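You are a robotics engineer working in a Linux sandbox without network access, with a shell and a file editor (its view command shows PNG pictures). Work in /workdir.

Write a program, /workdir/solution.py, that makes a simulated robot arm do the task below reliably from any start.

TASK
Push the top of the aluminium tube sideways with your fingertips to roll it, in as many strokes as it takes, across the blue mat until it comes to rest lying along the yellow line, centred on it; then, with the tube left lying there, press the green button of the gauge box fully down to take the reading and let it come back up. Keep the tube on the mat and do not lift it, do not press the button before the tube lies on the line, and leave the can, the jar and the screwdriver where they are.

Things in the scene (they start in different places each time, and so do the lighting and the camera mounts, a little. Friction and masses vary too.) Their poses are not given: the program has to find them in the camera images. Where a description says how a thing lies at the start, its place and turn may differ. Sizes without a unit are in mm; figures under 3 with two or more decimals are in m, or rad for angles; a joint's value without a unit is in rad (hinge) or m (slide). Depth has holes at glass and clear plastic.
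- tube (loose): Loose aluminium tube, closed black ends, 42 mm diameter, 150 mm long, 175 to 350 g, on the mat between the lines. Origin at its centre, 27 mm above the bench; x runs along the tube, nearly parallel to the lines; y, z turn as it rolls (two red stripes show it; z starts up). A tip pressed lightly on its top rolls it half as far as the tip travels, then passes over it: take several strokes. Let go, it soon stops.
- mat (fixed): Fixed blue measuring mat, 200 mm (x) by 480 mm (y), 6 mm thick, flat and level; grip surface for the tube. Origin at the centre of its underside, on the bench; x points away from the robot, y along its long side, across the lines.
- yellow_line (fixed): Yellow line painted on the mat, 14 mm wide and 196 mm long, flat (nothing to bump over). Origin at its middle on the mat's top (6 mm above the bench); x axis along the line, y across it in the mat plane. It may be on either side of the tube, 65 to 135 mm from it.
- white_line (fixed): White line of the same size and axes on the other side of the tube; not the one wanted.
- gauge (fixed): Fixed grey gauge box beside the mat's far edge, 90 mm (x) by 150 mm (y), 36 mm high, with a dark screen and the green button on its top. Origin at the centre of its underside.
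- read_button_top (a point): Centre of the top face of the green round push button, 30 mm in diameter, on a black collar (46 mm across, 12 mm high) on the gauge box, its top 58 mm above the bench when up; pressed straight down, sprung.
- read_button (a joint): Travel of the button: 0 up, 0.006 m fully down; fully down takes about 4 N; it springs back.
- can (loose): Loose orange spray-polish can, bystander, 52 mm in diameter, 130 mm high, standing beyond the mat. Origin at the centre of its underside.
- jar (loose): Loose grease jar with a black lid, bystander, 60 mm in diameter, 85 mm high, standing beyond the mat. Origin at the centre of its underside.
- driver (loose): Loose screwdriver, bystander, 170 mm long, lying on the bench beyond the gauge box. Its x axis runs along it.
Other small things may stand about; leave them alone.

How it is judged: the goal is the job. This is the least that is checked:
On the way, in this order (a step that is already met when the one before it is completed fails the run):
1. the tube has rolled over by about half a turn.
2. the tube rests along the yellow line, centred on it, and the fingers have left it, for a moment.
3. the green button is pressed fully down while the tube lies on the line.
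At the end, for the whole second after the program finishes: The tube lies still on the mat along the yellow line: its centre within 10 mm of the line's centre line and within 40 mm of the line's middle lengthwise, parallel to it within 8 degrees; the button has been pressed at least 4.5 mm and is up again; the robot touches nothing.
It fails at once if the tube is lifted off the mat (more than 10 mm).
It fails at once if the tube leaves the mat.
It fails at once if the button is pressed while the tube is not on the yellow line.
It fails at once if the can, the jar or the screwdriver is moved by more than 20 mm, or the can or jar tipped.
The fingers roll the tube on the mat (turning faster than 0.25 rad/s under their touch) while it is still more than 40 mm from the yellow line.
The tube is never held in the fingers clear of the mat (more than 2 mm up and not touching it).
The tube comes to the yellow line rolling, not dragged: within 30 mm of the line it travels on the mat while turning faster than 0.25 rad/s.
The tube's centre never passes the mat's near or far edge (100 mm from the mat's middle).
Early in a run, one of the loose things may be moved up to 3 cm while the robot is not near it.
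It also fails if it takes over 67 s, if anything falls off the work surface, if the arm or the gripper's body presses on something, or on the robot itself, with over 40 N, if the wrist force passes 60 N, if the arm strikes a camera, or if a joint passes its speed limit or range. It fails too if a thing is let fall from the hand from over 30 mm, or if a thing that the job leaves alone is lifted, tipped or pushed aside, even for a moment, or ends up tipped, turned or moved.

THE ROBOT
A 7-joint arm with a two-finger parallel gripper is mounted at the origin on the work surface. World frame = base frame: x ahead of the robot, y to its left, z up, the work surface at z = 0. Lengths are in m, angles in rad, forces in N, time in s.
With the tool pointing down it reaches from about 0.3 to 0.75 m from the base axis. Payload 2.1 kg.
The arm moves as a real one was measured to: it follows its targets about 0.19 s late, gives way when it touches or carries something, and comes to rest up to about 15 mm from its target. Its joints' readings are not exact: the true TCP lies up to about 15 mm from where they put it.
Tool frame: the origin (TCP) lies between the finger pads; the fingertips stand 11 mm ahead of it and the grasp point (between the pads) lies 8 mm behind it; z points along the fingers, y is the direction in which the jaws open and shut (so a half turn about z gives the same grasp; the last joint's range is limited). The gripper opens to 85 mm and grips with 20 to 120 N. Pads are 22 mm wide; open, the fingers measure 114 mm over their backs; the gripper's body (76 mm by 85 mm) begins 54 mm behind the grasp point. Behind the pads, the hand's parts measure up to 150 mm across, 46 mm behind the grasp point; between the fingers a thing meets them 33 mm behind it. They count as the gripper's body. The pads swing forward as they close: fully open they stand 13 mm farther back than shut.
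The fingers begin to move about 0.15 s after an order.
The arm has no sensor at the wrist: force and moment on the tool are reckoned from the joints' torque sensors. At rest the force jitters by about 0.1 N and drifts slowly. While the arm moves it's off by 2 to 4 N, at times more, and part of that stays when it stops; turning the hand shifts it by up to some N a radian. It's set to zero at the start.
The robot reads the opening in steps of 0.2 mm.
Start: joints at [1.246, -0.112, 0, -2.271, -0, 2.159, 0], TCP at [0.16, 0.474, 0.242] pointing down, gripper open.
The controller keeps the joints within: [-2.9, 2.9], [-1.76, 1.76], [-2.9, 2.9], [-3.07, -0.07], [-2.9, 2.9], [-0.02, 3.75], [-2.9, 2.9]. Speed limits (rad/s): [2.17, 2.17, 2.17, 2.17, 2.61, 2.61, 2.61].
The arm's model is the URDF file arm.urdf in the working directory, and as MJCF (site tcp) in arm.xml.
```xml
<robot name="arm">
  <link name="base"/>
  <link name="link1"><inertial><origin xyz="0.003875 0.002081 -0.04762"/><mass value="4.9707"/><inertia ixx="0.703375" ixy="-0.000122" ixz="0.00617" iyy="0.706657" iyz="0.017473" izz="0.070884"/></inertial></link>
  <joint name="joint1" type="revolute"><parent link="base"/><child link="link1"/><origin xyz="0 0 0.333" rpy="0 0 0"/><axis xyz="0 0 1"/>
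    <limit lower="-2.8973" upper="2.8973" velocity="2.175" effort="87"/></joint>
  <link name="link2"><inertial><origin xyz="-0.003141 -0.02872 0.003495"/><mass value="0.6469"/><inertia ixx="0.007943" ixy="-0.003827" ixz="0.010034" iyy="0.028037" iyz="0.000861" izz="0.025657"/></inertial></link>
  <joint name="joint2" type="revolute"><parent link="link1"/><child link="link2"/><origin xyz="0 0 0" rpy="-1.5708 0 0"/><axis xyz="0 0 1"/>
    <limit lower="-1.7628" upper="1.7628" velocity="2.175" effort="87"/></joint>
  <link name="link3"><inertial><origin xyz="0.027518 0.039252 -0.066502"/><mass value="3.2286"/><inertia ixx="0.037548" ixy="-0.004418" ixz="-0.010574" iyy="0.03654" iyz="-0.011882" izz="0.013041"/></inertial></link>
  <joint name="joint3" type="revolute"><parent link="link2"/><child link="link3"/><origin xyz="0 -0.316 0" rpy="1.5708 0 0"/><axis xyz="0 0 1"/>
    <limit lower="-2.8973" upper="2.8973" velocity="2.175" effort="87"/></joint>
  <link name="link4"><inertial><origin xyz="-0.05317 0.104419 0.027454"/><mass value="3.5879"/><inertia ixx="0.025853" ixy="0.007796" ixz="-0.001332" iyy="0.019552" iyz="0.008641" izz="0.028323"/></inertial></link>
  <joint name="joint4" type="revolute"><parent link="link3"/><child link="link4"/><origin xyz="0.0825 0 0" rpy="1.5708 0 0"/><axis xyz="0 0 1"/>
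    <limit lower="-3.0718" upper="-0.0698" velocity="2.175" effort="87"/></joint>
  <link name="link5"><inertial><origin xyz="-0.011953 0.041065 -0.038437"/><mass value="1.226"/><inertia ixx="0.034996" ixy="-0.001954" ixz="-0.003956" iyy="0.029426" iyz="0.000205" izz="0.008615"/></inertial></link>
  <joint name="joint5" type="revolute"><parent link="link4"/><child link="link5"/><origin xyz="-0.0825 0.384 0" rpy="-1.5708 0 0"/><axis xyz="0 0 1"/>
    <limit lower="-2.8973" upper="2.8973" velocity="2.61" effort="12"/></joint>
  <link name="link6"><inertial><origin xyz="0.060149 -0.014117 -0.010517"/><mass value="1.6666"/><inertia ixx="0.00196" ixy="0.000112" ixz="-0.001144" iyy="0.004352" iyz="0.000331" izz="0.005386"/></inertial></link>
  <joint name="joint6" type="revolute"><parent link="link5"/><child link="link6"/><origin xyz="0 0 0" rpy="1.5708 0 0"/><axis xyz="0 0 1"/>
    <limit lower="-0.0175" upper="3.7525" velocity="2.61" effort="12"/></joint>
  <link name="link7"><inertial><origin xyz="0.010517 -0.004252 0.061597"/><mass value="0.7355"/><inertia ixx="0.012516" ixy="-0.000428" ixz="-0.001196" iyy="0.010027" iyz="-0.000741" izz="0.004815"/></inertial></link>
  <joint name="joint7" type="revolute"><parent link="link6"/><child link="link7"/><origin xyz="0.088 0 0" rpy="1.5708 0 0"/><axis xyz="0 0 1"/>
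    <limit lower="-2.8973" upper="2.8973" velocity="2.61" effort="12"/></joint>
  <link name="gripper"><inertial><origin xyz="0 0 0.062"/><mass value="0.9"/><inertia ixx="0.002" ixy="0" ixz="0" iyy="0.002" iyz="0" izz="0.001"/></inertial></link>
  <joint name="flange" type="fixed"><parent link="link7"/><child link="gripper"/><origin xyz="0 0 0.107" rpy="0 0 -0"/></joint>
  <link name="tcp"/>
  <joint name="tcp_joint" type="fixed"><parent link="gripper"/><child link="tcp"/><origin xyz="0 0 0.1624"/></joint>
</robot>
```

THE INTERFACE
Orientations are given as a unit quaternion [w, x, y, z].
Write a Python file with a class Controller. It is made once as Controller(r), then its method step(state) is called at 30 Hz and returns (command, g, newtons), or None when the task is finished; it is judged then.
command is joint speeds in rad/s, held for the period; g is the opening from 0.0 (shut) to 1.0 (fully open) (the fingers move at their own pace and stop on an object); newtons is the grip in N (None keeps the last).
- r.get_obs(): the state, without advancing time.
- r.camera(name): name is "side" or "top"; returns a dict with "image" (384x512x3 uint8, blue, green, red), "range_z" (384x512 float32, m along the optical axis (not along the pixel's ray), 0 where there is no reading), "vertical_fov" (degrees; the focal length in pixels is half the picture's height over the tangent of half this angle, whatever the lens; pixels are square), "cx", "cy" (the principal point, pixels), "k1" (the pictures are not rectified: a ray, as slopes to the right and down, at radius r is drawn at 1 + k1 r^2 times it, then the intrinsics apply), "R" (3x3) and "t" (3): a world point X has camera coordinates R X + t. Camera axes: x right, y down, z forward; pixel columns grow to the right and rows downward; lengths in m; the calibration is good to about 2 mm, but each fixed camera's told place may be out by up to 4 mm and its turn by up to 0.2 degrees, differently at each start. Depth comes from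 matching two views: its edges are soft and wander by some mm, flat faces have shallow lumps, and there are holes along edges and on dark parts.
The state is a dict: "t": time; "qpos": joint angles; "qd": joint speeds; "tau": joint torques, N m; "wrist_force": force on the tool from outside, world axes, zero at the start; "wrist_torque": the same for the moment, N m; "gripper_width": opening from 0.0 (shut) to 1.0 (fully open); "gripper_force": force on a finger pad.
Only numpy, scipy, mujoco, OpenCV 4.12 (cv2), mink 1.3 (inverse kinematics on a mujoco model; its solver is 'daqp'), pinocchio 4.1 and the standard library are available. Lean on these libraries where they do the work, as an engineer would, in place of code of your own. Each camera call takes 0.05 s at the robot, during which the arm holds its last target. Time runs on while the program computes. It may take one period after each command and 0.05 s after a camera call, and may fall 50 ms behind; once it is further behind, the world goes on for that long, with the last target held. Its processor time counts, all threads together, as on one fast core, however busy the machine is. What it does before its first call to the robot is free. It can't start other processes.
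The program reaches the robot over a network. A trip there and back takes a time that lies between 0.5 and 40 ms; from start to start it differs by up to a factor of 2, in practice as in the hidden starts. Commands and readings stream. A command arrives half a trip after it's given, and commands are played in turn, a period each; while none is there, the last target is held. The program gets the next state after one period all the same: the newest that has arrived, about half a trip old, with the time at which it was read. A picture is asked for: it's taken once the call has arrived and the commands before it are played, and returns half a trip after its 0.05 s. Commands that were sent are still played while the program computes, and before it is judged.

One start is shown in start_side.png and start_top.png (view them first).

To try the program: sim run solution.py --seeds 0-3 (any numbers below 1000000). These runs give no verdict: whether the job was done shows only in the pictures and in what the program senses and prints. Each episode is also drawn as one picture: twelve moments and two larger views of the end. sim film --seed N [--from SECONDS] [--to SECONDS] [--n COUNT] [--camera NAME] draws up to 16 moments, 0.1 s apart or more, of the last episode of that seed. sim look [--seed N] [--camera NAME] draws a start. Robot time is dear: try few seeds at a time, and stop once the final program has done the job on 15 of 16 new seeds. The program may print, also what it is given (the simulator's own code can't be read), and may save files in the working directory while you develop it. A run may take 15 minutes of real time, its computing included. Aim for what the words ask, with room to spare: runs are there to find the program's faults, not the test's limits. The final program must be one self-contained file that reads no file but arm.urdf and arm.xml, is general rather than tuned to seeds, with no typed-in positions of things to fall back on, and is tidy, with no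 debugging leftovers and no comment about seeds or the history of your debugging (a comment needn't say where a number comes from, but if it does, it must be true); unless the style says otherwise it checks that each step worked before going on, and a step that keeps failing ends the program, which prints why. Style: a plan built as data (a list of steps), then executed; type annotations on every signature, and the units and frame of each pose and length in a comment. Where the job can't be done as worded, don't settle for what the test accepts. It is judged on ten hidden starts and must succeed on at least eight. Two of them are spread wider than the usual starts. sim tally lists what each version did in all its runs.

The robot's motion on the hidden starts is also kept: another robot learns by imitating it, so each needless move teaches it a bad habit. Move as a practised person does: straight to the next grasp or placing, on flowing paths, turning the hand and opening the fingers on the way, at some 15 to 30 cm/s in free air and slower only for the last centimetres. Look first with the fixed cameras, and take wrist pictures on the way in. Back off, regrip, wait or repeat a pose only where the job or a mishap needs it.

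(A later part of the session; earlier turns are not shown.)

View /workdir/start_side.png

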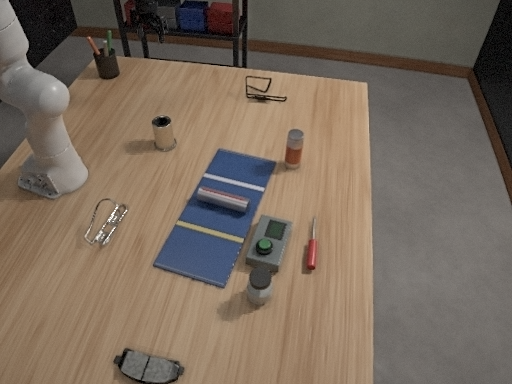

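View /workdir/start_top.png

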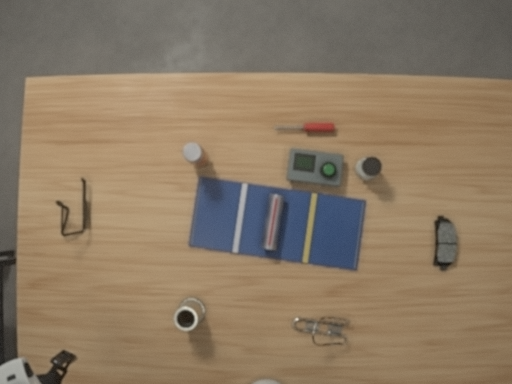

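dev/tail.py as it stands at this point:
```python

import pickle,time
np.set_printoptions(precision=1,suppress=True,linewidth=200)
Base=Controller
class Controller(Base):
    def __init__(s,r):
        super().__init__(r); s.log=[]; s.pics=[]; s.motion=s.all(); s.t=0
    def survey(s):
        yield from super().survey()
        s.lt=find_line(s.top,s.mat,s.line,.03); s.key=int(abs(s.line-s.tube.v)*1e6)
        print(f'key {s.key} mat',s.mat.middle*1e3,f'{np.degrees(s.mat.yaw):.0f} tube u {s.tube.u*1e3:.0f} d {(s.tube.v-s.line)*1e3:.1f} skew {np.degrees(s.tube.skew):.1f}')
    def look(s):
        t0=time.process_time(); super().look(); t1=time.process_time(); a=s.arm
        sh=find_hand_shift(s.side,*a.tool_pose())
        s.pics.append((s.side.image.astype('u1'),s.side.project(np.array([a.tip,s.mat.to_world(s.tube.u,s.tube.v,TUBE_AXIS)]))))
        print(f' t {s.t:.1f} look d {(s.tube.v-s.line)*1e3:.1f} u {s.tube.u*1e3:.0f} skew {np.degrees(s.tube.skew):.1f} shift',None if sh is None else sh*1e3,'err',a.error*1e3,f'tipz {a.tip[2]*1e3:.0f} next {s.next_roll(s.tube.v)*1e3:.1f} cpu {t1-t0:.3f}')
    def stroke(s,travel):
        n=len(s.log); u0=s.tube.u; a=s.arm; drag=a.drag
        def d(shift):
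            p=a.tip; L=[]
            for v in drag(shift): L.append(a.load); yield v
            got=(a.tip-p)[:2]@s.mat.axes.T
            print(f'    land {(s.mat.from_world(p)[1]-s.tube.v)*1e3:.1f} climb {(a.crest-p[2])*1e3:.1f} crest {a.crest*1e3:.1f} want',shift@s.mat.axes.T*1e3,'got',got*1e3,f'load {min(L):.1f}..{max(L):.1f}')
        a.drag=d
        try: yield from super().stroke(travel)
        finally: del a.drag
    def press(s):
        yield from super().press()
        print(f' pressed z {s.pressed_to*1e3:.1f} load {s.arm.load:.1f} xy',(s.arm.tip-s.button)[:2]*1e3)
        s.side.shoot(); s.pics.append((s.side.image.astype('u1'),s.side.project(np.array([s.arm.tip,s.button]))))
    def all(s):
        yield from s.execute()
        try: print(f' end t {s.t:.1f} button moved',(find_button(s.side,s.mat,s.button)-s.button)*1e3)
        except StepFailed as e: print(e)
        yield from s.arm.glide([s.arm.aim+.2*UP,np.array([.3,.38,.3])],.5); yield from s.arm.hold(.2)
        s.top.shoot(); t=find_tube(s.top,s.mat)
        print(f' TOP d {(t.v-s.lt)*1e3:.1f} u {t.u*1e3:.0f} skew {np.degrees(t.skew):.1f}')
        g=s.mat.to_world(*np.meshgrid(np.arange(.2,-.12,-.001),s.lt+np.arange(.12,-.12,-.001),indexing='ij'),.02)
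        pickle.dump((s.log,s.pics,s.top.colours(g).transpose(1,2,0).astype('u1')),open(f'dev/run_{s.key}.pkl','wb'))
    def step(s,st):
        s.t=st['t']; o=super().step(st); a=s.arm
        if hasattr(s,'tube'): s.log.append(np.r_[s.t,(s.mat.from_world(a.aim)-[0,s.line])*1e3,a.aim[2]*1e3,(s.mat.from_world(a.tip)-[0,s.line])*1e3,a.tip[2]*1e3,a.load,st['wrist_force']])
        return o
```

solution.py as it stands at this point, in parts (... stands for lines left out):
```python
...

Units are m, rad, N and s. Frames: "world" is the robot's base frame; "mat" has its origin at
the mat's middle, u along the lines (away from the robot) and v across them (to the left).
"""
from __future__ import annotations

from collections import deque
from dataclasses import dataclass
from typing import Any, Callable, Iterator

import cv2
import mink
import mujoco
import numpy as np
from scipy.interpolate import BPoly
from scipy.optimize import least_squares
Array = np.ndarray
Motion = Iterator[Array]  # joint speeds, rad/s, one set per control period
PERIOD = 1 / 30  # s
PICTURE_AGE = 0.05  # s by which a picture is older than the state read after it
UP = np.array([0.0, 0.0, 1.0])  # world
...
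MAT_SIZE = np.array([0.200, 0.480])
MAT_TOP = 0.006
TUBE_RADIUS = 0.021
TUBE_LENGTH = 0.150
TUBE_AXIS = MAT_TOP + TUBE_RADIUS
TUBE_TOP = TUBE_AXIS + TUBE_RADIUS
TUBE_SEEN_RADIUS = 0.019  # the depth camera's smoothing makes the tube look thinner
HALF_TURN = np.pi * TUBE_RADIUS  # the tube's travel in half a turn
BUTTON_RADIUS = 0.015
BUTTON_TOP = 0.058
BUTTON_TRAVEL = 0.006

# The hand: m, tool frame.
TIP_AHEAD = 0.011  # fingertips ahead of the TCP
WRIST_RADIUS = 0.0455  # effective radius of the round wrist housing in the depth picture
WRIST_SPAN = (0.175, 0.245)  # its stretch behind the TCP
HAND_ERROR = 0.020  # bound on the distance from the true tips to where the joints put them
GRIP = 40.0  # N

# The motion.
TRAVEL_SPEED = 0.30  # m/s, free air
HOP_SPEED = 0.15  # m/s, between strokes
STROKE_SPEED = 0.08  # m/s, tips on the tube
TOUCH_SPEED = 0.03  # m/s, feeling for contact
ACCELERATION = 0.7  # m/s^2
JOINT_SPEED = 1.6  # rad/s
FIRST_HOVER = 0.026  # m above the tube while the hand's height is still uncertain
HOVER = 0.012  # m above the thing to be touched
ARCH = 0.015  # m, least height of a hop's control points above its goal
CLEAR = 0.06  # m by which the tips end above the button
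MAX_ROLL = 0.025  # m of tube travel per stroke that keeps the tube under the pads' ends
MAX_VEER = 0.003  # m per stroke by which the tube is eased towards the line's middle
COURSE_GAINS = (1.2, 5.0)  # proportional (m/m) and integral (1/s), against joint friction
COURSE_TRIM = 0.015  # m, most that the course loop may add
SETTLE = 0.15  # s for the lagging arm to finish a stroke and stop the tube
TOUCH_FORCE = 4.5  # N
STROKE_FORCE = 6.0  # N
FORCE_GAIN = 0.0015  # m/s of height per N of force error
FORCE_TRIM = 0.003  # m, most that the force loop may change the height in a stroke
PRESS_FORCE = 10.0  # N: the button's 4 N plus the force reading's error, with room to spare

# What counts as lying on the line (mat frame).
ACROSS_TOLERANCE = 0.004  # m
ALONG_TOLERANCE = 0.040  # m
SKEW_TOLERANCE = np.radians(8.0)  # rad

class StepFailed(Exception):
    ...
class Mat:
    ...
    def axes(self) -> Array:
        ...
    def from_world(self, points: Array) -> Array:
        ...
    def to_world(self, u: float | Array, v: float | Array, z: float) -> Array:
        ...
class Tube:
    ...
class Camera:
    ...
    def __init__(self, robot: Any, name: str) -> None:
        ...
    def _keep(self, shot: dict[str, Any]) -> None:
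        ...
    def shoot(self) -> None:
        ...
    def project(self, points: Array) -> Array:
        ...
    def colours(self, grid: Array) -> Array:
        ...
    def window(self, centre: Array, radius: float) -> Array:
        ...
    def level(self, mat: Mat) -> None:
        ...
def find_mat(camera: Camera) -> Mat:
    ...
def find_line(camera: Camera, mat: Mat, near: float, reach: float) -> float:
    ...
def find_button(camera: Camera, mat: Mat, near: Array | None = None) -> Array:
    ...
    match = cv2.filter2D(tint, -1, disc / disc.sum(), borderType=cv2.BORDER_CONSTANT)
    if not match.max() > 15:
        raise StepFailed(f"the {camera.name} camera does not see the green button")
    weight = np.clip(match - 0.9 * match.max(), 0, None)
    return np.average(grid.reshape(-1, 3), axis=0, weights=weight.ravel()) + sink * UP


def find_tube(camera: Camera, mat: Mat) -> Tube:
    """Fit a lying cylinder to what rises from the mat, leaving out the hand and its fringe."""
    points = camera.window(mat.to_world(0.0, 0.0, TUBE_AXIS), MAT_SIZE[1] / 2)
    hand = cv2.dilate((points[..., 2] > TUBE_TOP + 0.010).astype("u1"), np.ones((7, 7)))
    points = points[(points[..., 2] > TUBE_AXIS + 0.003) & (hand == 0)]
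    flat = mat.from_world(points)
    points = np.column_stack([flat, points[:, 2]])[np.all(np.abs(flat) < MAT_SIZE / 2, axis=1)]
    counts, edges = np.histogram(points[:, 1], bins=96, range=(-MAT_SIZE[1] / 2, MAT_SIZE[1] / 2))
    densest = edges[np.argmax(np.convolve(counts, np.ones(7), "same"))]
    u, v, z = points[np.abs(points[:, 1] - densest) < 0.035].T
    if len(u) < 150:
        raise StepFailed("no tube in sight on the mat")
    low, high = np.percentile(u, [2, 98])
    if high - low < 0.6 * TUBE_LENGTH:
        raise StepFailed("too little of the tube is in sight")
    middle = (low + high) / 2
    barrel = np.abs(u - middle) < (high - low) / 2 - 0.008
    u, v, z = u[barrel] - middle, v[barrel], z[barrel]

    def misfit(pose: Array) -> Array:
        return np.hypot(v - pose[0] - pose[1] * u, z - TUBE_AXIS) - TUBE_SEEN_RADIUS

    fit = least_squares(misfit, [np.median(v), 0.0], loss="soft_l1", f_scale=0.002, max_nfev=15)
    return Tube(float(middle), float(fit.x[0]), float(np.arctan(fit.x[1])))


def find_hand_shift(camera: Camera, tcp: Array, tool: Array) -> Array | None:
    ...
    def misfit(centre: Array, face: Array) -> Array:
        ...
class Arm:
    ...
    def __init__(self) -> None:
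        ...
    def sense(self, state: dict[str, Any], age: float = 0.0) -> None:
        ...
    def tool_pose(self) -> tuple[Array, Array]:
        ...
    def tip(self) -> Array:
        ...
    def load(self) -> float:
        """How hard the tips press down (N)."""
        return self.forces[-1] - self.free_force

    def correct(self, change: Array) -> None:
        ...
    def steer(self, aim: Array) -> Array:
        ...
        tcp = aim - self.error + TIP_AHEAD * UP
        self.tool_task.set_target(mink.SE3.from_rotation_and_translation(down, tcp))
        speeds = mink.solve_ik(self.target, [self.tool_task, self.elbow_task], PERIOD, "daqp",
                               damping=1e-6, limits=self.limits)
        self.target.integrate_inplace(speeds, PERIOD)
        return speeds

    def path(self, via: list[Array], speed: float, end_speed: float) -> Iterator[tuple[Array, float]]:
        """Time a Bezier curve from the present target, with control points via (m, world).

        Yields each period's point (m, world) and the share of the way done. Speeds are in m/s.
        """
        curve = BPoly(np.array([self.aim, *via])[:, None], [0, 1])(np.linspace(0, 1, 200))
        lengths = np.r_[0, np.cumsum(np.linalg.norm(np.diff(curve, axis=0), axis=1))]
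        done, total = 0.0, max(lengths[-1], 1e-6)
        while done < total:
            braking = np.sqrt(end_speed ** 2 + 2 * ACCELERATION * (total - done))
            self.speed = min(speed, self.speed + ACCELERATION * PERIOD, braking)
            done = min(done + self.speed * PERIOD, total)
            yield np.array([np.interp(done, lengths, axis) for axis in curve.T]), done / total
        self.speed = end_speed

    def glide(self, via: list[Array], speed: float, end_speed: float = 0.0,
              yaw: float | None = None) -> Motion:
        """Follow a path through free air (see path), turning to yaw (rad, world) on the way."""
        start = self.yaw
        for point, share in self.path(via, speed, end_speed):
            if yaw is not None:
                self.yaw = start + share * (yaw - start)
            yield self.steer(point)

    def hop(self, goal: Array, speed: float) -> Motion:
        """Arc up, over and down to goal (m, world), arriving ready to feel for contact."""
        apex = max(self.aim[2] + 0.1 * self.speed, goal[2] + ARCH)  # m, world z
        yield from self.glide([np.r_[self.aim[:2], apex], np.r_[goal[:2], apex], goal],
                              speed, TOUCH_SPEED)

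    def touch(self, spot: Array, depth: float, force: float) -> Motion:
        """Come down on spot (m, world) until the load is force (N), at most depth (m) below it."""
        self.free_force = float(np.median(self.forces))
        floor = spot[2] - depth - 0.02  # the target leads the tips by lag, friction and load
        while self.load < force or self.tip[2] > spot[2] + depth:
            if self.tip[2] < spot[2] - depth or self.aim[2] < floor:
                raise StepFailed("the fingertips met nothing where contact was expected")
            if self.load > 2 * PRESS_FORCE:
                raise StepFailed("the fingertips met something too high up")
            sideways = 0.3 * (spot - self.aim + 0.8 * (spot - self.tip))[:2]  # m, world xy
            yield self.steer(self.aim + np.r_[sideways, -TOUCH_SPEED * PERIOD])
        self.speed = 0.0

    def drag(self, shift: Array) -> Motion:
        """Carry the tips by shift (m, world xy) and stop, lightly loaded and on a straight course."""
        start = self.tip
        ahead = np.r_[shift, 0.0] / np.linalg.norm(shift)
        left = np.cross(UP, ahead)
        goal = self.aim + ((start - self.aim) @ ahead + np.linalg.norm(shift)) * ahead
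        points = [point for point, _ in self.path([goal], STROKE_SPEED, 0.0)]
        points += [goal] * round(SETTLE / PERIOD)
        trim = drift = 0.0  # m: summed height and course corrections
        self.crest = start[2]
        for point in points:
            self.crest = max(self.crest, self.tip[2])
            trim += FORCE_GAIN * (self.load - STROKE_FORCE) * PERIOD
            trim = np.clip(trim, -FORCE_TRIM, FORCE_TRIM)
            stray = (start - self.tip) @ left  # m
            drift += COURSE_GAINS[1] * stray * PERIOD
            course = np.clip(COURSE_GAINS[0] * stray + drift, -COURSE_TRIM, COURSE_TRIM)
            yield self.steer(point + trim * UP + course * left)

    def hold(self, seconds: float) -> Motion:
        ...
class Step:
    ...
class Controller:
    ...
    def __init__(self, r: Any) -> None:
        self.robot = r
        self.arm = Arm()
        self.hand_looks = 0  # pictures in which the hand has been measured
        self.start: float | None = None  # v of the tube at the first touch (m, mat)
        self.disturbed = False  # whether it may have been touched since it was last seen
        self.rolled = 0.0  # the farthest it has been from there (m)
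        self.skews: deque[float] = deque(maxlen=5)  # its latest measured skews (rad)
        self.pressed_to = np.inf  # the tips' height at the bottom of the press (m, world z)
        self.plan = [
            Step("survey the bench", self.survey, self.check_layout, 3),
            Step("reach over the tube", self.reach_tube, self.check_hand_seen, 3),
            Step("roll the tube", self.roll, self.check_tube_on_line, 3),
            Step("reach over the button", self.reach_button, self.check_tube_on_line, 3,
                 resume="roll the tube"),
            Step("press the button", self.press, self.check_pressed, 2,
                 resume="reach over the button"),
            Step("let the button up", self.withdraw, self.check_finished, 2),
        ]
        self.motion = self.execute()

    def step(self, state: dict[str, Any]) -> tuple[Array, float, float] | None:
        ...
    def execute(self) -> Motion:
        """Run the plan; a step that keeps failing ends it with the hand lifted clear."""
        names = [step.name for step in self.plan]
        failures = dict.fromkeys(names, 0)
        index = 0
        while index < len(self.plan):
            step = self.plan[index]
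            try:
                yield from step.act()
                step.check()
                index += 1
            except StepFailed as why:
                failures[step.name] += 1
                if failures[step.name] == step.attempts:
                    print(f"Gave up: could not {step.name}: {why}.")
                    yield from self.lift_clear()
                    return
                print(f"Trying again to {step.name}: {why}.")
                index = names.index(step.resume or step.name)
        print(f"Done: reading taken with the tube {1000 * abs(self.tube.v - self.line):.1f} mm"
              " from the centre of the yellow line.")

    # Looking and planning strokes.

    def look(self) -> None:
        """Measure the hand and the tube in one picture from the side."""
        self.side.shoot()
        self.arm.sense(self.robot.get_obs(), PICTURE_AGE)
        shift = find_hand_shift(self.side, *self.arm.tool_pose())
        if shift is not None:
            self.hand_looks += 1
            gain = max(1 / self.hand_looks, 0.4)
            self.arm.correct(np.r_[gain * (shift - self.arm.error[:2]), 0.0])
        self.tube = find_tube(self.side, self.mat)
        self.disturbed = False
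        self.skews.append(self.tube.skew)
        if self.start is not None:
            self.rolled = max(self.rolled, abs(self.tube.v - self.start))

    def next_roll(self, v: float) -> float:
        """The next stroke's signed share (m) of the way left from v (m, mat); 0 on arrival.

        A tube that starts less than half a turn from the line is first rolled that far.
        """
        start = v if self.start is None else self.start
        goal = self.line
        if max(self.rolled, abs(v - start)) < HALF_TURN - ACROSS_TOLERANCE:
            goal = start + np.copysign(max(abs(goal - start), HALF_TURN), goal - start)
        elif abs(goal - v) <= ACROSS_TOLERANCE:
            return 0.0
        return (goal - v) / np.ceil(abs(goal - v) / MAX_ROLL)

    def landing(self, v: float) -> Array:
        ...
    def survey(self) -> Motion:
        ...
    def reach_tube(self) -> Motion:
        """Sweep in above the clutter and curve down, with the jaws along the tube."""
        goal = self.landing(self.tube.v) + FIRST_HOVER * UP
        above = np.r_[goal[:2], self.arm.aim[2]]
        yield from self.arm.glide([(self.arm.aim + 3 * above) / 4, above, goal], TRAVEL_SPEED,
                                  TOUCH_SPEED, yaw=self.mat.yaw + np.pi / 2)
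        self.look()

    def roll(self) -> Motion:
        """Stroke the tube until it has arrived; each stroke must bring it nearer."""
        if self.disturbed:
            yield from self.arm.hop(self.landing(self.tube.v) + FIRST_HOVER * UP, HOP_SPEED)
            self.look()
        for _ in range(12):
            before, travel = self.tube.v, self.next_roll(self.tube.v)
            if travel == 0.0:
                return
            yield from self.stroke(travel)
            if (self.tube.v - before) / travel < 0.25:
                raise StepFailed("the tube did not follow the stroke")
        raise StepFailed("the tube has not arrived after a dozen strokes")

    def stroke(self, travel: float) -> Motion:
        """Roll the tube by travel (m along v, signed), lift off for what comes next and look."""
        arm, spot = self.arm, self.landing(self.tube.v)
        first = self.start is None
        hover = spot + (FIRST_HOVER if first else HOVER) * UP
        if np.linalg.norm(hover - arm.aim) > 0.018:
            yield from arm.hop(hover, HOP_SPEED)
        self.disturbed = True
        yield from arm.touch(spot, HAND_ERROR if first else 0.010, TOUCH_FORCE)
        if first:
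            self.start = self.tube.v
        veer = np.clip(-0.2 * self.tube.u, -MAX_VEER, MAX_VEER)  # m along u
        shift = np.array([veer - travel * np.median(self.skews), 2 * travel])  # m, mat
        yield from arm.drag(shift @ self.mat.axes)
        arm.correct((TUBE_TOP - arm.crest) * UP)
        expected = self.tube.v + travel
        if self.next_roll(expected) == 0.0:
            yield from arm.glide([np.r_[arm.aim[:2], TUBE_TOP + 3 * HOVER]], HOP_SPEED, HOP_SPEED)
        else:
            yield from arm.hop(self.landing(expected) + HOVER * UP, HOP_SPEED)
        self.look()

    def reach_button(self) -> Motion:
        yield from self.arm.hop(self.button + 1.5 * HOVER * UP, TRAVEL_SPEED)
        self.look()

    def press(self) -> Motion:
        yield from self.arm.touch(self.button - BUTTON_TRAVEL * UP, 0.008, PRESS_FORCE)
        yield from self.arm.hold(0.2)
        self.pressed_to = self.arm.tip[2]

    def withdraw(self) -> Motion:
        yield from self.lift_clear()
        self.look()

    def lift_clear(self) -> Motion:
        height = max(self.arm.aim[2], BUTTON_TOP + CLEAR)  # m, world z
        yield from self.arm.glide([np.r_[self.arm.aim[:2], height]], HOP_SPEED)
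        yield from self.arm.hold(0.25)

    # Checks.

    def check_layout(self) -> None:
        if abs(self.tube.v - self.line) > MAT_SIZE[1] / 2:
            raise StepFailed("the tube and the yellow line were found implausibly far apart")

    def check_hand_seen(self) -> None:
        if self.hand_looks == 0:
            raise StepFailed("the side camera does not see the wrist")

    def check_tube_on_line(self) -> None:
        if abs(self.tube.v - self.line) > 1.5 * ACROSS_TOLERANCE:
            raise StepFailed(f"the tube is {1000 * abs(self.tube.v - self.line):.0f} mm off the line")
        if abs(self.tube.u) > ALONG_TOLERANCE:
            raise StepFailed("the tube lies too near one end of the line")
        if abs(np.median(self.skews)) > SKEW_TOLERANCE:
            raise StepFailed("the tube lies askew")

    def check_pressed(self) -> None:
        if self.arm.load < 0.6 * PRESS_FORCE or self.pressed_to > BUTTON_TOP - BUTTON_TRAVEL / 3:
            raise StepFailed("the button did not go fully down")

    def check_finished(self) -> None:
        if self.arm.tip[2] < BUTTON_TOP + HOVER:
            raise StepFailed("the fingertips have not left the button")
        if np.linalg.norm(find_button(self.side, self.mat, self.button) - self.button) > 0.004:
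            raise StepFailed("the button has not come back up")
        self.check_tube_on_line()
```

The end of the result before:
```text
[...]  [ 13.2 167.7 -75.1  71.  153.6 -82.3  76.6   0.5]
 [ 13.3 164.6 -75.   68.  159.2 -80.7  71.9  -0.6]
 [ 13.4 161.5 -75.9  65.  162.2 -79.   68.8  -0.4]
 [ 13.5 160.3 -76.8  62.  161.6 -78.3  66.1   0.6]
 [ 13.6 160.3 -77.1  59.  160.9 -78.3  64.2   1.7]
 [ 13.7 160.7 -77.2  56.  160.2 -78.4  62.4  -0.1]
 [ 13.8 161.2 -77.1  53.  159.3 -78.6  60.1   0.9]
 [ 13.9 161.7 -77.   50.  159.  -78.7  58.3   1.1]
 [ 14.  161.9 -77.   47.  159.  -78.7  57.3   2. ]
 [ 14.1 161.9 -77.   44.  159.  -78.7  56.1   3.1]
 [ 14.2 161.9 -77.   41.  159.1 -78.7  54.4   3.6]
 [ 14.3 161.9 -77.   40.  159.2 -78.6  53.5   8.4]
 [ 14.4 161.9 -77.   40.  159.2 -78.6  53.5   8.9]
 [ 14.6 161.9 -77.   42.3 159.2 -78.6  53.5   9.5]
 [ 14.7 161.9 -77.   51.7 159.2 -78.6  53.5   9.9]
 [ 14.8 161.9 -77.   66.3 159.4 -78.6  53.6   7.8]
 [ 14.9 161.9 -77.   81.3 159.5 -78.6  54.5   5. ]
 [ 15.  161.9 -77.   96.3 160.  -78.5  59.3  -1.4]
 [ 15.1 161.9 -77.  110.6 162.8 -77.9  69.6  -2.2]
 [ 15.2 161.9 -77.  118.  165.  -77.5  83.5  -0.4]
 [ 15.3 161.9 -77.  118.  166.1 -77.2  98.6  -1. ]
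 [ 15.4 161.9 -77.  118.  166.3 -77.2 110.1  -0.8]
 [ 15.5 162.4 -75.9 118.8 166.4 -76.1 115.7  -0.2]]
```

```bash
cd /workdir; python3 - <<'E'
s=open('solution.py').read()
def rep(a,b):
    global s
    assert s.count(a)==1,(a,s.count(a)); s=s.replace(a,b)
def between(a,b,new):
    global s
    i=s.index(a); j=s.index(b,i); s=s[:i]+new+s[j:]
rep("ARCH = 0.015","ARCH = 0.020")
rep("MAX_VEER = 0.003","MAX_VEER = 0.005")
rep("PRESS_FORCE = 10.0","PRESS_FORCE = 11.0")
rep("TOUCH_FORCE = 4.5","TOUCH_FORCE = 4.0")
rep("0.8 * (spot - self.tip)","0.5 * (spot - self.tip)")
rep('''        """How hard the tips press down (N)."""
        return self.forces[-1] - self.free_force
''','''        """How hard the tips press down (N); a spike in a single reading does not count."""
        return min(self.forces[-1], self.forces[-2]) - self.free_force
''')
rep("        return (goal - v) / np.ceil(abs(goal - v) / MAX_ROLL)\n","        strokes = max(np.ceil((abs(goal - v) - ACROSS_TOLERANCE) / MAX_ROLL), 1)\n        return float((goal - v) / strokes)\n")
rep("        self.start: float | None","        self.height_known = False  # whether a good stroke has told the hand's height\n        self.start: float | None")
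between("    def roll(self)","    def reach_button",'''    def roll(self) -> Motion:
        """Stroke the tube until it has arrived."""
        if self.needs_look:
            yield from self.arm.hop(self.landing(self.tube.v) + FIRST_HOVER * UP, HOP_SPEED)
            self.look()
        for _ in range(MAX_STROKES):
            travel = self.next_roll(self.tube.v)
            if travel == 0.0:
                return
            yield from self.stroke(travel)

    def stroke(self, travel: float) -> Motion:
        """Roll the tube by travel (m along v, signed), lift off, and see that it has followed."""
        arm, before, spot = self.arm, self.tube.v, self.landing(self.tube.v)
        hover, doubt = (HOVER, HEIGHT_DOUBT) if self.height_known else (FIRST_HOVER, HAND_ERROR)
        if np.linalg.norm(spot + hover * UP - arm.aim) > 0.018:
            yield from arm.hop(spot + hover * UP, HOP_SPEED)
        self.needs_look, self.height_known = True, False
        yield from arm.touch(spot, doubt, TOUCH_FORCE)
        if self.start is None:
            self.start = before

        veer = np.clip(-0.3 * self.tube.u, -MAX_VEER, MAX_VEER)  # m along u
        shift = np.array([veer - travel * np.median(self.skews), 2 * travel])  # m, mat
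        yield from arm.drag(shift @ self.mat.axes)
        height_error = (TUBE_TOP - arm.crest) * UP  # m, world
        arm.correct(height_error)

        if self.next_roll(before + travel) == 0.0:
            yield from arm.glide([np.r_[arm.aim[:2], TUBE_TOP + 3 * HOVER]], HOP_SPEED, HOP_SPEED)
        else:
            yield from arm.hop(self.landing(before + travel) + HOVER * UP, HOP_SPEED)
        self.look()
        if (self.tube.v - before) * np.sign(travel) < abs(travel) / 2 - ACROSS_TOLERANCE:
            arm.correct(-height_error)
            raise StepFailed("the tube did not follow the stroke")
        self.height_known = True

''')
s=s.replace("self.disturbed","self.needs_look")
rep("GRIP = 40.0","HEIGHT_DOUBT = 0.008  # the same for their height, once they have touched the tube\nGRIP = 40.0")
rep("self.button - BUTTON_TRAVEL * UP, 0.008,","self.button - BUTTON_TRAVEL * UP, HEIGHT_DOUBT,")
rep("MAX_VEER =","MAX_STROKES = 10  # in one attempt\nMAX_VEER =")
rep('self.roll, self.check_tube_on_line, 3)','self.roll, self.check_tube_on_line, 4)')
between("    def check_layout","    def check_hand_seen",'''    def check_layout(self) -> None:
        """Both cameras must tell the same distance from the tube to the line."""
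        from_top = find_tube(self.top, self.mat).v - find_line(self.top, self.mat, self.line, 0.03)
        if abs(self.tube.v - self.line - from_top) > 0.012:
            raise StepFailed("the cameras disagree on how far the tube is from the line")

''')
rep("self.arm.load < 0.6 * PRESS_FORCE or self.pressed_to > BUTTON_TOP - BUTTON_TRAVEL / 3","self.arm.load < PRESS_FORCE / 2 or self.pressed_to > BUTTON_TOP - BUTTON_TRAVEL / 3")
rep("self.button) - self.button) > 0.004","self.button) - self.button) > 0.002")
rep("""        if abs(self.tube.v - self.line) > 1.5 * ACROSS_TOLERANCE:
            raise StepFailed(f"the tube is {1000 * abs(self.tube.v - self.line):.0f} mm off the line")
""","""        off = abs(self.tube.v - self.line)  # m
        if off > 1.5 * ACROSS_TOLERANCE:  # wider than the aim, to allow for the camera's scatter
            raise StepFailed(f"the tube is {1000 * off:.0f} mm off the line")
""")
rep("    def path(self, via: list[Array], speed: float, end_speed: float) -> Iterator[tuple[Array, float]]:","    def path(self, via: list[Array], speed: float,\n             end_speed: float) -> Iterator[tuple[Array, float]]:")
rep('"""Carry the tips by shift (m, world xy) and stop, lightly loaded and on a straight course."""','"""Carry the tips straight along shift (m, world xy), lightly loaded, and stop."""')
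open('solution.py','w').write(s)
E
awk 'length>100' solution.py; sh dev/go.sh 10-17 | grep -v -e '    land' -e drawn
```

```text
seed 10: ran (18.64 s)
  peaks (forces smoothed over 0.04 s; joint_speed as a share of its limit): {'wrist_N': 13.58, 'joint_speed': 0.53}
  printed:
    key 90611 mat [ 434.6 -127.7] -8 tube u 2 d 90.6 skew -0.9
     t 2.9 look d 89.7 u 3 skew -0.7 shift [-3.3  7. ] err [-3.3  7.   0. ] tipz 93 next -22.4 cpu 0.054
     t 5.3 look d 67.9 u 4 skew -1.0 shift [-2.3  9.2] err [-2.8  8.1 -5. ] tipz 60 next -22.6 cpu 0.059
     t 7.3 look d 45.8 u 6 skew -2.2 shift [-3.5  9.6] err [-3.1  8.7 -5. ] tipz 60 next -22.9 cpu 0.052
     t 9.4 look d 21.7 u 4 skew -2.8 shift [-3.2  8.9] err [-3.2  8.8 -5.1] tipz 60 next -21.7 cpu 0.051
     t 11.2 look d 1.6 u 3 skew -3.0 shift [-2.6 10.2] err [-2.9  9.4 -5.2] tipz 51 next 0.0 cpu 0.060
     t 12.0 look d 1.1 u 2 skew -2.4 shift [-5.9  8.7] err [-4.1  9.1 -5.2] tipz 97 next 0.0 cpu 0.058
     pressed z 53.4 load 13.4 xy [-3.2 -0.5]
     t 14.9 look d 0.1 u 3 skew -3.1 shift [-0.8  9.1] err [-2.8  9.1 -5.2] tipz 115 next 0.0 cpu 0.053
    Done: reading taken with the tube 0.1 mm from the centre of the yellow line.
     end t 14.9 button moved [-0.1 -0.1 -0. ]
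     TOP d 2.8 u 5 skew -4.4
seed 11: ran (22.34 s)
  peaks (forces smoothed over 0.04 s; joint_speed as a share of its limit): {'wrist_N': 15.34, 'joint_speed': 0.43}
  printed:
    key 127103 mat [471.5  45. ] -11 tube u -0 d -127.1 skew 0.5
     t 2.6 look d -127.3 u -2 skew 0.9 shift [-3.8  0.5] err [-3.8  0.5  0. ] tipz 98 next 25.5 cpu 0.049
     t 5.0 look d -104.6 u -1 skew 0.8 shift [-2.8  1.5] err [-3.3  1.  -5.1] tipz 60 next 20.9 cpu 0.049
     t 7.0 look d -82.7 u 0 skew 1.4 shift [-3.8  0.3] err [-3.5  0.7 -5.2] tipz 60 next 20.7 cpu 0.043
     t 9.0 look d -64.2 u 0 skew 1.4 shift [-1.4  1.8] err [-2.7  1.1 -5.3] tipz 60 next 21.4 cpu 0.040
     t 11.1 look d -44.1 u -2 skew 2.2 shift [-1.9  2.4] err [-2.3  1.6 -5.3] tipz 60 next 22.0 cpu 0.046
     t 13.2 look d -21.3 u -2 skew 2.6 shift [-2.   1.2] err [-2.2  1.5 -5.4] tipz 60 next 21.3 cpu 0.038
     t 15.1 look d -1.3 u 1 skew 1.2 shift [-4.4  0.6] err [-3.1  1.1 -5.5] tipz 51 next 0.0 cpu 0.046
     t 16.0 look d -1.3 u -13 skew 0.9 shift [-0.7  3.3] err [-2.1  2.  -5.5] tipz 92 next 0.0 cpu 0.048
     pressed z 53.1 load 12.8 xy [-4.  -1.1]
     t 18.9 look d -1.9 u 1 skew 1.6 shift [0.6 1.2] err [-1.   1.7 -5.5] tipz 116 next 0.0 cpu 0.051
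    Done: reading taken with the tube 1.9 mm from the centre of the yellow line.
     end t 18.9 button moved [-0.2  0.5 -0. ]
     TOP d -1.9 u -4 skew -0.8
seed 12: ran (18.07 s)
  peaks (forces smoothed over 0.04 s; joint_speed as a share of its limit): {'wrist_N': 13.92, 'joint_speed': 0.49}
  printed:
    key 82634 mat [449.1 -13.7] -7 tube u -9 d 82.6 skew 0.3
     t 2.6 look d 82.3 u -9 skew 0.8 shift [-7.1  4. ] err [-7.1  4.   0. ] tipz 93 next -20.6 cpu 0.052
     t 5.0 look d 59.9 u -8 skew 1.1 shift [-7.8  3.8] err [-7.5  3.9 -4.8] tipz 60 next -20.0 cpu 0.061
     t 6.9 look d 41.7 u -5 skew 0.4 shift [-6.4  3.5] err [-7.1  3.8 -4.8] tipz 60 next -20.8 cpu 0.047
     t 9.0 look d 20.6 u -5 skew -1.5 shift [-7.2  4.2] err [-7.1  3.9 -4.8] tipz 60 next -20.6 cpu 0.058
     t 10.8 look d 0.7 u -1 skew 0.4 shift [-7.6  4.2] err [-7.3  4.  -4.9] tipz 52 next 0.0 cpu 0.057
     t 11.7 look d 0.0 u 0 skew 2.5 shift [-7.9  7. ] err [-7.5  5.2 -4.9] tipz 96 next 0.0 cpu 0.053
     pressed z 53.5 load 12.8 xy [-3.2 -0.8]
     t 14.5 look d 0.4 u -1 skew 0.7 shift [-7.2  6.4] err [-7.4  5.7 -4.9] tipz 115 next 0.0 cpu 0.056
    Done: reading taken with the tube 0.4 mm from the centre of the yellow line.
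     end t 14.5 button moved [ 0.  -0.1  0. ]
     TOP d 1.1 u 6 skew -2.1
seed 13: ran (17.47 s)
  peaks (forces smoothed over 0.04 s; joint_speed as a share of its limit): {'wrist_N': 10.44, 'joint_speed': 0.47}
  printed:
    key 89175 mat [506.6 105.7] -6 tube u -6 d 89.2 skew 1.1
     t 2.4 look d 88.0 u -8 skew -0.3 shift [-4.9  1.4] err [-4.9  1.4  0. ] tipz 94 next -22.0 cpu 0.059
     t 4.7 look d 65.5 u -4 skew -0.9 shift [-5.4 -1. ] err [-5.1  0.2 -5.5] tipz 61 next -21.8 cpu 0.056
     t 6.7 look d 46.0 u 1 skew -1.1 shift [-4.6 -1.7] err [-4.9 -0.6 -5.6] tipz 62 next -23.0 cpu 0.055
     t 8.8 look d 21.7 u 8 skew -1.5 shift [-5.6 -2. ] err [-5.2 -1.2 -5.4] tipz 62 next -21.7 cpu 0.055
     t 10.7 look d 0.8 u 9 skew -2.1 shift [-4.9  0. ] err [-5.1 -0.7 -5.4] tipz 52 next 0.0 cpu 0.048
     t 11.6 look d 1.6 u 9 skew -1.7 shift [-5.8  0.5] err [-5.4 -0.2 -5.4] tipz 93 next 0.0 cpu 0.061
     pressed z 53.8 load 12.5 xy [-2.7 -0.8]
     t 14.2 look d 1.1 u 9 skew -2.5 shift [-5.9  1.1] err [-5.6  0.3 -5.4] tipz 116 next 0.0 cpu 0.053
    Done: reading taken with the tube 1.1 mm from the centre of the yellow line.
     end t 14.2 button moved [ 0.1  0.3 -0. ]
     TOP d 3.9 u 13 skew -1.7
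seed 14: ran (19.72 s)
  peaks (forces smoothed over 0.04 s; joint_speed as a share of its limit): {'wrist_N': 12.56, 'joint_speed': 0.43}
  printed:
    key 106291 mat [474.7  44.7] 8 tube u 4 d -106.3 skew -2.2
     t 2.6 look d -105.5 u 4 skew -1.4 shift [-5.5  0. ] err [-5.5  0.   0. ] tipz 95 next 21.1 cpu 0.059
     t 4.9 look d -85.0 u 5 skew -4.1 shift [-6.4 -1.7] err [-6.  -0.8 -5.1] tipz 60 next 21.2 cpu 0.047
     t 6.9 look d -64.9 u 7 skew -1.7 shift [-5.3 -1.8] err [-5.7 -1.2 -5.2] tipz 59 next 21.6 cpu 0.047
     t 8.9 look d -43.0 u 7 skew -1.9 shift [-3.2 -0.2] err [-4.7 -0.8 -5.3] tipz 60 next 21.5 cpu 0.041
     t 10.9 look d -23.1 u 10 skew -1.7 shift [-4.3  0.5] err [-4.5 -0.3 -5.3] tipz 60 next 23.1 cpu 0.045
     t 12.9 look d -3.9 u 10 skew -1.1 shift [-4.4 -1.4] err [-4.5 -0.7 -5.3] tipz 51 next 0.0 cpu 0.043
     t 13.7 look d -3.3 u 11 skew -1.4 shift [-6.3 -0.4] err [-5.2 -0.6 -5.3] tipz 94 next 0.0 cpu 0.050
     pressed z 53.5 load 12.7 xy [-2.8 -1.8]
     t 16.4 look d -3.9 u 11 skew -1.6 shift [-3.9  0.1] err [-4.7 -0.3 -5.3] tipz 116 next 0.0 cpu 0.053
    Done: reading taken with the tube 3.9 mm from the centre of the yellow line.
     end t 16.4 button moved [ 0.1 -0.  -0. ]
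     TOP d 0.3 u 10 skew -0.4
seed 15: ran (17.21 s)
  peaks (forces smoothed over 0.04 s; joint_speed as a share of its limit): {'wrist_N': 12.24, 'joint_speed': 0.49}
  printed:
    key 100456 mat [430.  -11.5] -10 tube u 12 d -100.5 skew -0.7
     t 2.7 look d -101.2 u 11 skew -0.6 shift [-0.9  2. ] err [-0.9  2.   0. ] tipz 98 next 25.3 cpu 0.048
     t 5.2 look d -76.1 u 10 skew -0.2 shift [-4.6 -0.8] err [-2.8  0.6 -4.8] tipz 62 next 25.4 cpu 0.048
     t 7.3 look d -50.9 u 9 skew -1.4 shift [-5.8 -0.3] err [-4.   0.2 -4.8] tipz 60 next 25.4 cpu 0.043
     t 9.5 look d -24.6 u 12 skew -0.4 shift [-4.1  1.3] err [-4.   0.7 -4.8] tipz 60 next 24.6 cpu 0.046
     t 11.4 look d -1.0 u 6 skew 2.2 shift [-1.9  0.7] err [-3.2  0.7 -4.9] tipz 52 next 0.0 cpu 0.037
    Trying again to reach over the button: too little of the tube is in sight.
    Trying again to reach over the button: too little of the tube is in sight.
    Gave up: could not reach over the button: too little of the tube is in sight.
     end t 13.8 button moved [ 0.4 -1.   0. ]
     TOP d 0.3 u 4 skew 1.4
seed 16: ran (19.01 s)
  peaks (forces smoothed over 0.04 s; joint_speed as a share of its limit): {'wrist_N': 13.38, 'joint_speed': 0.49}
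  printed:
    key 101211 mat [ 473.9 -115.2] -3 tube u 6 d 101.2 skew 0.6
     t 2.9 look d 100.5 u 7 skew 0.2 shift [-1.9 -1.9] err [-1.9 -1.9  0. ] tipz 100 next -25.1 cpu 0.046
     t 5.4 look d 74.6 u 3 skew -0.8 shift [-3.4 -1.4] err [-2.6 -1.7 -5.4] tipz 61 next -24.9 cpu 0.047
     t 7.5 look d 51.0 u 6 skew 0.7 shift [-6.2 -0.2] err [-4.1 -1.1 -5.4] tipz 59 next -25.5 cpu 0.051
     t 9.6 look d 25.3 u 7 skew 2.2 shift [-3.  -0.2] err [-3.6 -0.7 -5.5] tipz 60 next -25.3 cpu 0.060
     t 11.7 look d -1.0 u 8 skew 0.7 shift [-2.8  0.2] err [-3.3 -0.3 -5.6] tipz 52 next 0.0 cpu 0.042
     t 12.5 look d 0.1 u 10 skew 1.3 shift [-2.3 -0.6] err [-2.9 -0.5 -5.6] tipz 95 next 0.0 cpu 0.044
     pressed z 53.4 load 12.9 xy [-2.7  1.5]
     t 15.3 look d -0.9 u 11 skew 1.9 shift [-1.3 -0.7] err [-2.2 -0.6 -5.6] tipz 115 next 0.0 cpu 0.045
    Done: reading taken with the tube 0.9 mm from the centre of the yellow line.
     end t 15.3 button moved [-0.  -0.1  0. ]
     TOP d 0.8 u 5 skew 0.8
seed 17: ran (19.12 s)
  peaks (forces smoothed over 0.04 s; joint_speed as a share of its limit): {'wrist_N': 14.82, 'joint_speed': 0.49}
  printed:
    key 85857 mat [472.4 -14.9] -3 tube u 18 d -85.9 skew 0.5
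     t 2.7 look d -86.1 u 16 skew 1.1 shift [-5.5  6.8] err [-5.5  6.8  0. ] tipz 95 next 21.5 cpu 0.053
     t 5.1 look d -64.6 u 16 skew 1.0 shift [-4.4  5.5] err [-5.   6.1 -5.2] tipz 61 next 21.5 cpu 0.049
     t 7.1 look d -43.4 u 17 skew 1.2 shift [-4.9  4.6] err [-4.9  5.5 -5.3] tipz 61 next 21.7 cpu 0.048
     t 9.1 look d -23.3 u 16 skew -0.7 shift [-4.9  5.3] err [-4.9  5.4 -5.4] tipz 61 next 23.3 cpu 0.049
     t 11.1 look d -0.3 u 18 skew 0.5 shift [-4.4  3.9] err [-4.7  4.8 -5.4] tipz 50 next 0.0 cpu 0.047
    Trying again to reach over the button: too little of the tube is in sight.
     t 12.6 look d 1.0 u -15 skew -1.6 shift [-6.2  7.4] err [-5.9  6.3 -5.4] tipz 79 next 0.0 cpu 0.058
     pressed z 53.4 load 13.2 xy [-5.6  0.7]
     t 15.5 look d 0.1 u -9 skew -0.4 shift [-3.   6.7] err [-4.7  6.5 -5.4] tipz 116 next 0.0 cpu 0.049
    Done: reading taken with the tube 0.1 mm from the centre of the yellow line.
     end t 15.5 button moved [ 0.  -0.1  0. ]
     TOP d 2.2 u 8 skew 0.8
8 run
```

```bash
cd /workdir; python3 - <<'E'
s=open('solution.py').read()
def rep(a,b):
    global s
    assert s.count(a)==1,(a,s.count(a)); s=s.replace(a,b)
def between(a,b,new):
    global s
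    i=s.index(a); j=s.index(b,i); s=s[:i]+new+s[j:]
rep('''def find_tube(camera: Camera, mat: Mat) -> Tube:
    """Fit a lying cylinder to what rises from the mat, leaving out the hand and its fringe."""
''','''def find_tube(camera: Camera, mat: Mat, share: float = 0.6) -> Tube:
    """Fit a lying cylinder to what rises from the mat, leaving out the hand and its fringe.

    At least the given share of the tube's length must be in sight.
    """
''')
rep("high - low < 0.6 * TUBE_LENGTH","high - low < share * TUBE_LENGTH")
between("    def look(self)","    def next_roll",'''    def look_at_hand(self) -> None:
        """Take a picture from the side and measure where the hand really is."""
        self.side.shoot()
        self.arm.sense(self.robot.get_obs(), PICTURE_AGE)
        shift = find_hand_shift(self.side, *self.arm.tool_pose())
        if shift is not None:
            self.hand_looks += 1
            gain = max(1 / self.hand_looks, 0.4)
            self.arm.correct(np.r_[gain * (shift - self.arm.error[:2]), 0.0])

    def look(self) -> None:
        """Measure the hand and the tube below it in one picture."""
        self.look_at_hand()
        self.tube = find_tube(self.side, self.mat)
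        self.needs_look = False
        self.skews.append(self.tube.skew)
        if self.start is not None:
            self.rolled = max(self.rolled, abs(self.tube.v - self.start))

    def look_from_button(self) -> None:
        """Measure the hand, and the tube unless the arm hides it; it is untouched since."""
        self.look_at_hand()
        with suppress(StepFailed):
            self.tube = find_tube(self.side, self.mat, share=0.9)

''')
rep("from dataclasses","from contextlib import suppress\nfrom dataclasses")
rep("""1.5 * HOVER * UP, TRAVEL_SPEED)
        self.look()""","""1.5 * HOVER * UP, TRAVEL_SPEED)
        self.look_from_button()""")
rep("""        yield from self.lift_clear()
        self.look()""","""        yield from self.lift_clear()
        self.look_from_button()""")
rep("max(self.aim[2] + 0.1 * self.speed, goal[2] + ARCH)","max(self.aim[2], goal[2] + ARCH)")
rep("""        if self.next_roll(before + travel) == 0.0:
            yield from arm.glide([np.r_[arm.aim[:2], TUBE_TOP + 3 * HOVER]], HOP_SPEED, HOP_SPEED)
        else:
            yield from arm.hop(self.landing(before + travel) + HOVER * UP, HOP_SPEED)
""","""        if self.next_roll(before + travel) == 0.0:  # the last stroke: peel off towards the button
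            above = np.r_[arm.aim[:2], BUTTON_TOP + 1.5 * HOVER + ARCH]
            onward = above + 0.15 * np.r_[(self.button - above)[:2], 0.0]
            yield from arm.glide([above, onward], HOP_SPEED, HOP_SPEED)
        else:
            yield from arm.hop(self.landing(before + travel) + HOVER * UP, HOP_SPEED, self.heading)
""")
rep('''    def hop(self, goal: Array, speed: float) -> Motion:''','''    def hop(self, goal: Array, speed: float, yaw: float | None = None) -> Motion:''')
rep("speed, TOUCH_SPEED)\n\n    def touch","speed, TOUCH_SPEED, yaw)\n\n    def touch")
rep("yaw=self.mat.yaw + np.pi / 2)","self.heading)")
rep("    def next_roll(",'''    @property
    def heading(self) -> float:
        """The tool's yaw (rad, world) that lays the jaws' direction along the lines."""
        return self.mat.yaw + np.pi / 2

    def next_roll(''')
rep('''    def drag(self, shift: Array) -> Motion:
        """Carry the tips straight along shift (m, world xy), lightly loaded, and stop."""
        start = self.tip
''','''    def drag(self, shift: Array, twist: float) -> Motion:
        """Carry the lightly loaded tips along shift (m, world xy), turning by twist (rad); stop."""
        start, yaw = self.tip, self.yaw
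''')
rep("""        points = [point for point, _ in self.path([goal], STROKE_SPEED, 0.0)]
        points += [goal] * round(SETTLE / PERIOD)
""","""        points = [*self.path([goal], STROKE_SPEED, 0.0), *[(goal, 1.0)] * round(SETTLE / PERIOD)]
""")
rep("        for point in points:\n","        for point, share in points:\n            self.yaw = yaw + share * twist\n")
rep("arm.drag(shift @ self.mat.axes)","arm.drag(shift @ self.mat.axes, 0.0)")
open('solution.py','w').write(s)
t=open('dev/tail.py').read()
t=t.replace("def d(shift):","def d(shift,tw):\n            tw=tw if TW is None else np.radians(TW); M=a.tool_pose()[1]").replace("drag(shift):","drag(shift,tw):").replace("f'load {min","f'twist {np.degrees(tw):.1f} got {np.degrees((a.tool_pose()[1]@M.T)[1,0]):.1f} off-u {(s.mat.from_world(p)[0]-s.tube.u)*1e3:.1f} load {min")
open('dev/tail.py','w').write(t)
E
cat > dev/go.sh <<'E'
(cat solution.py; echo "TW=${2:-None}"; cat dev/tail.py $3) > dev/dbg.py; sim run dev/dbg.py --seeds $1 | grep -v drawn
E
sh dev/go.sh 13-13 8; sh dev/go.sh 15-15 -8
```

```text
seed 13: ran (17.43 s)
  peaks (forces smoothed over 0.04 s; joint_speed as a share of its limit): {'wrist_N': 10.43, 'joint_speed': 0.47}
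  printed:
    key 89175 mat [506.6 105.7] -6 tube u -6 d 89.2 skew 1.1
     t 2.4 look d 88.0 u -8 skew -0.3 shift [-4.9  1.4] err [-4.9  1.4  0. ] tipz 94 next -22.0 cpu 0.050
        land 10.2 climb 0.0 crest 53.5 want [  2.2 -44. ] got [  4.8 -40.2] twist 8.0 got 7.0 off-u -2.4 load 4.7..10.3
     t 4.7 look d 65.4 u -3 skew -0.4 shift [-5.4 -1. ] err [-5.2  0.2 -5.5] tipz 61 next -21.8 cpu 0.050
        land 9.9 climb 0.2 crest 48.1 want [  0.9 -43.6] got [  5.  -38.4] twist 8.0 got 5.3 off-u -4.5 load 2.5..9.9
     t 6.7 look d 46.0 u 2 skew -0.1 shift [-4.8 -1.7] err [-5.  -0.5 -5.6] tipz 62 next -23.0 cpu 0.044
        land 10.0 climb 0.3 crest 47.8 want [ -0.6 -46. ] got [  4.3 -40.6] twist 8.0 got 5.3 off-u -4.2 load 5.3..9.6
     t 8.8 look d 22.9 u 5 skew -0.6 shift [-5.1 -0.8] err [-5.  -0.6 -5.4] tipz 62 next -22.9 cpu 0.045
        land 10.9 climb 0.4 crest 48.0 want [ -1.6 -45.9] got [  4.  -41.8] twist 8.0 got 5.3 off-u -4.6 load 4.4..10.1
     t 10.9 look d 0.9 u 9 skew 0.4 shift [-6.7 -0.4] err [-5.7 -0.6 -5.4] tipz 72 next 0.0 cpu 0.042
     pressed z 53.9 load 12.4 xy [-2.6 -0.8]
    Done: reading taken with the tube 0.3 mm from the centre of the yellow line.
     end t 14.1 button moved [0.  0.2 0. ]
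     TOP d 2.4 u 14 skew 0.9
1 run
seed 15: ran (18.97 s)
  peaks (forces smoothed over 0.04 s; joint_speed as a share of its limit): {'wrist_N': 16.71, 'joint_speed': 0.48}
  printed:
    key 100456 mat [430.  -11.5] -10 tube u 12 d -100.5 skew -0.7
     t 2.7 look d -101.2 u 11 skew -0.6 shift [-0.9  2. ] err [-0.9  2.   0. ] tipz 98 next 25.3 cpu 0.038
        land -12.8 climb 1.9 crest 52.8 want [-3.1 50.6] got [-0.8 45.1] twist -8.0 got -5.5 off-u -2.2 load 1.5..11.3
     t 5.2 look d -76.3 u 11 skew -0.8 shift [-4.3 -0.8] err [-2.6  0.6 -4.8] tipz 62 next 25.4 cpu 0.044
        land -15.1 climb 2.2 crest 48.0 want [-3.  50.9] got [-0.9 45.2] twist -8.0 got -5.4 off-u -4.0 load 2.9..11.5
     t 7.3 look d -49.5 u 8 skew -3.5 shift [-6.  -0.7] err [-4.   0.1 -4.8] tipz 60 next 24.8 cpu 0.052
        land -14.5 climb 1.6 crest 48.1 want [-2.  49.5] got [-0.3 44.1] twist -8.0 got -5.6 off-u -2.8 load 2.2..11.3
     t 9.5 look d -26.4 u 12 skew -3.5 shift [-3.6  1.3] err [-3.8  0.6 -4.9] tipz 60 next 26.4 cpu 0.047
        land -15.6 climb 2.4 crest 48.0 want [-2.5 52.8] got [ 0.3 47.6] twist -8.0 got -5.5 off-u -4.1 load 3.1..9.0
     t 11.7 look d -1.2 u 6 skew -2.0 shift [-2.2  0.8] err [-3.2  0.7 -4.9] tipz 72 next 0.0 cpu 0.049
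     pressed z 53.0 load 13.4 xy [-4.4 -0.4]
    Done: reading taken with the tube 1.2 mm from the centre of the yellow line.
     end t 15.5 button moved [-0.   0.1 -0. ]
     TOP d 0.9 u 4 skew -2.8
1 run
```

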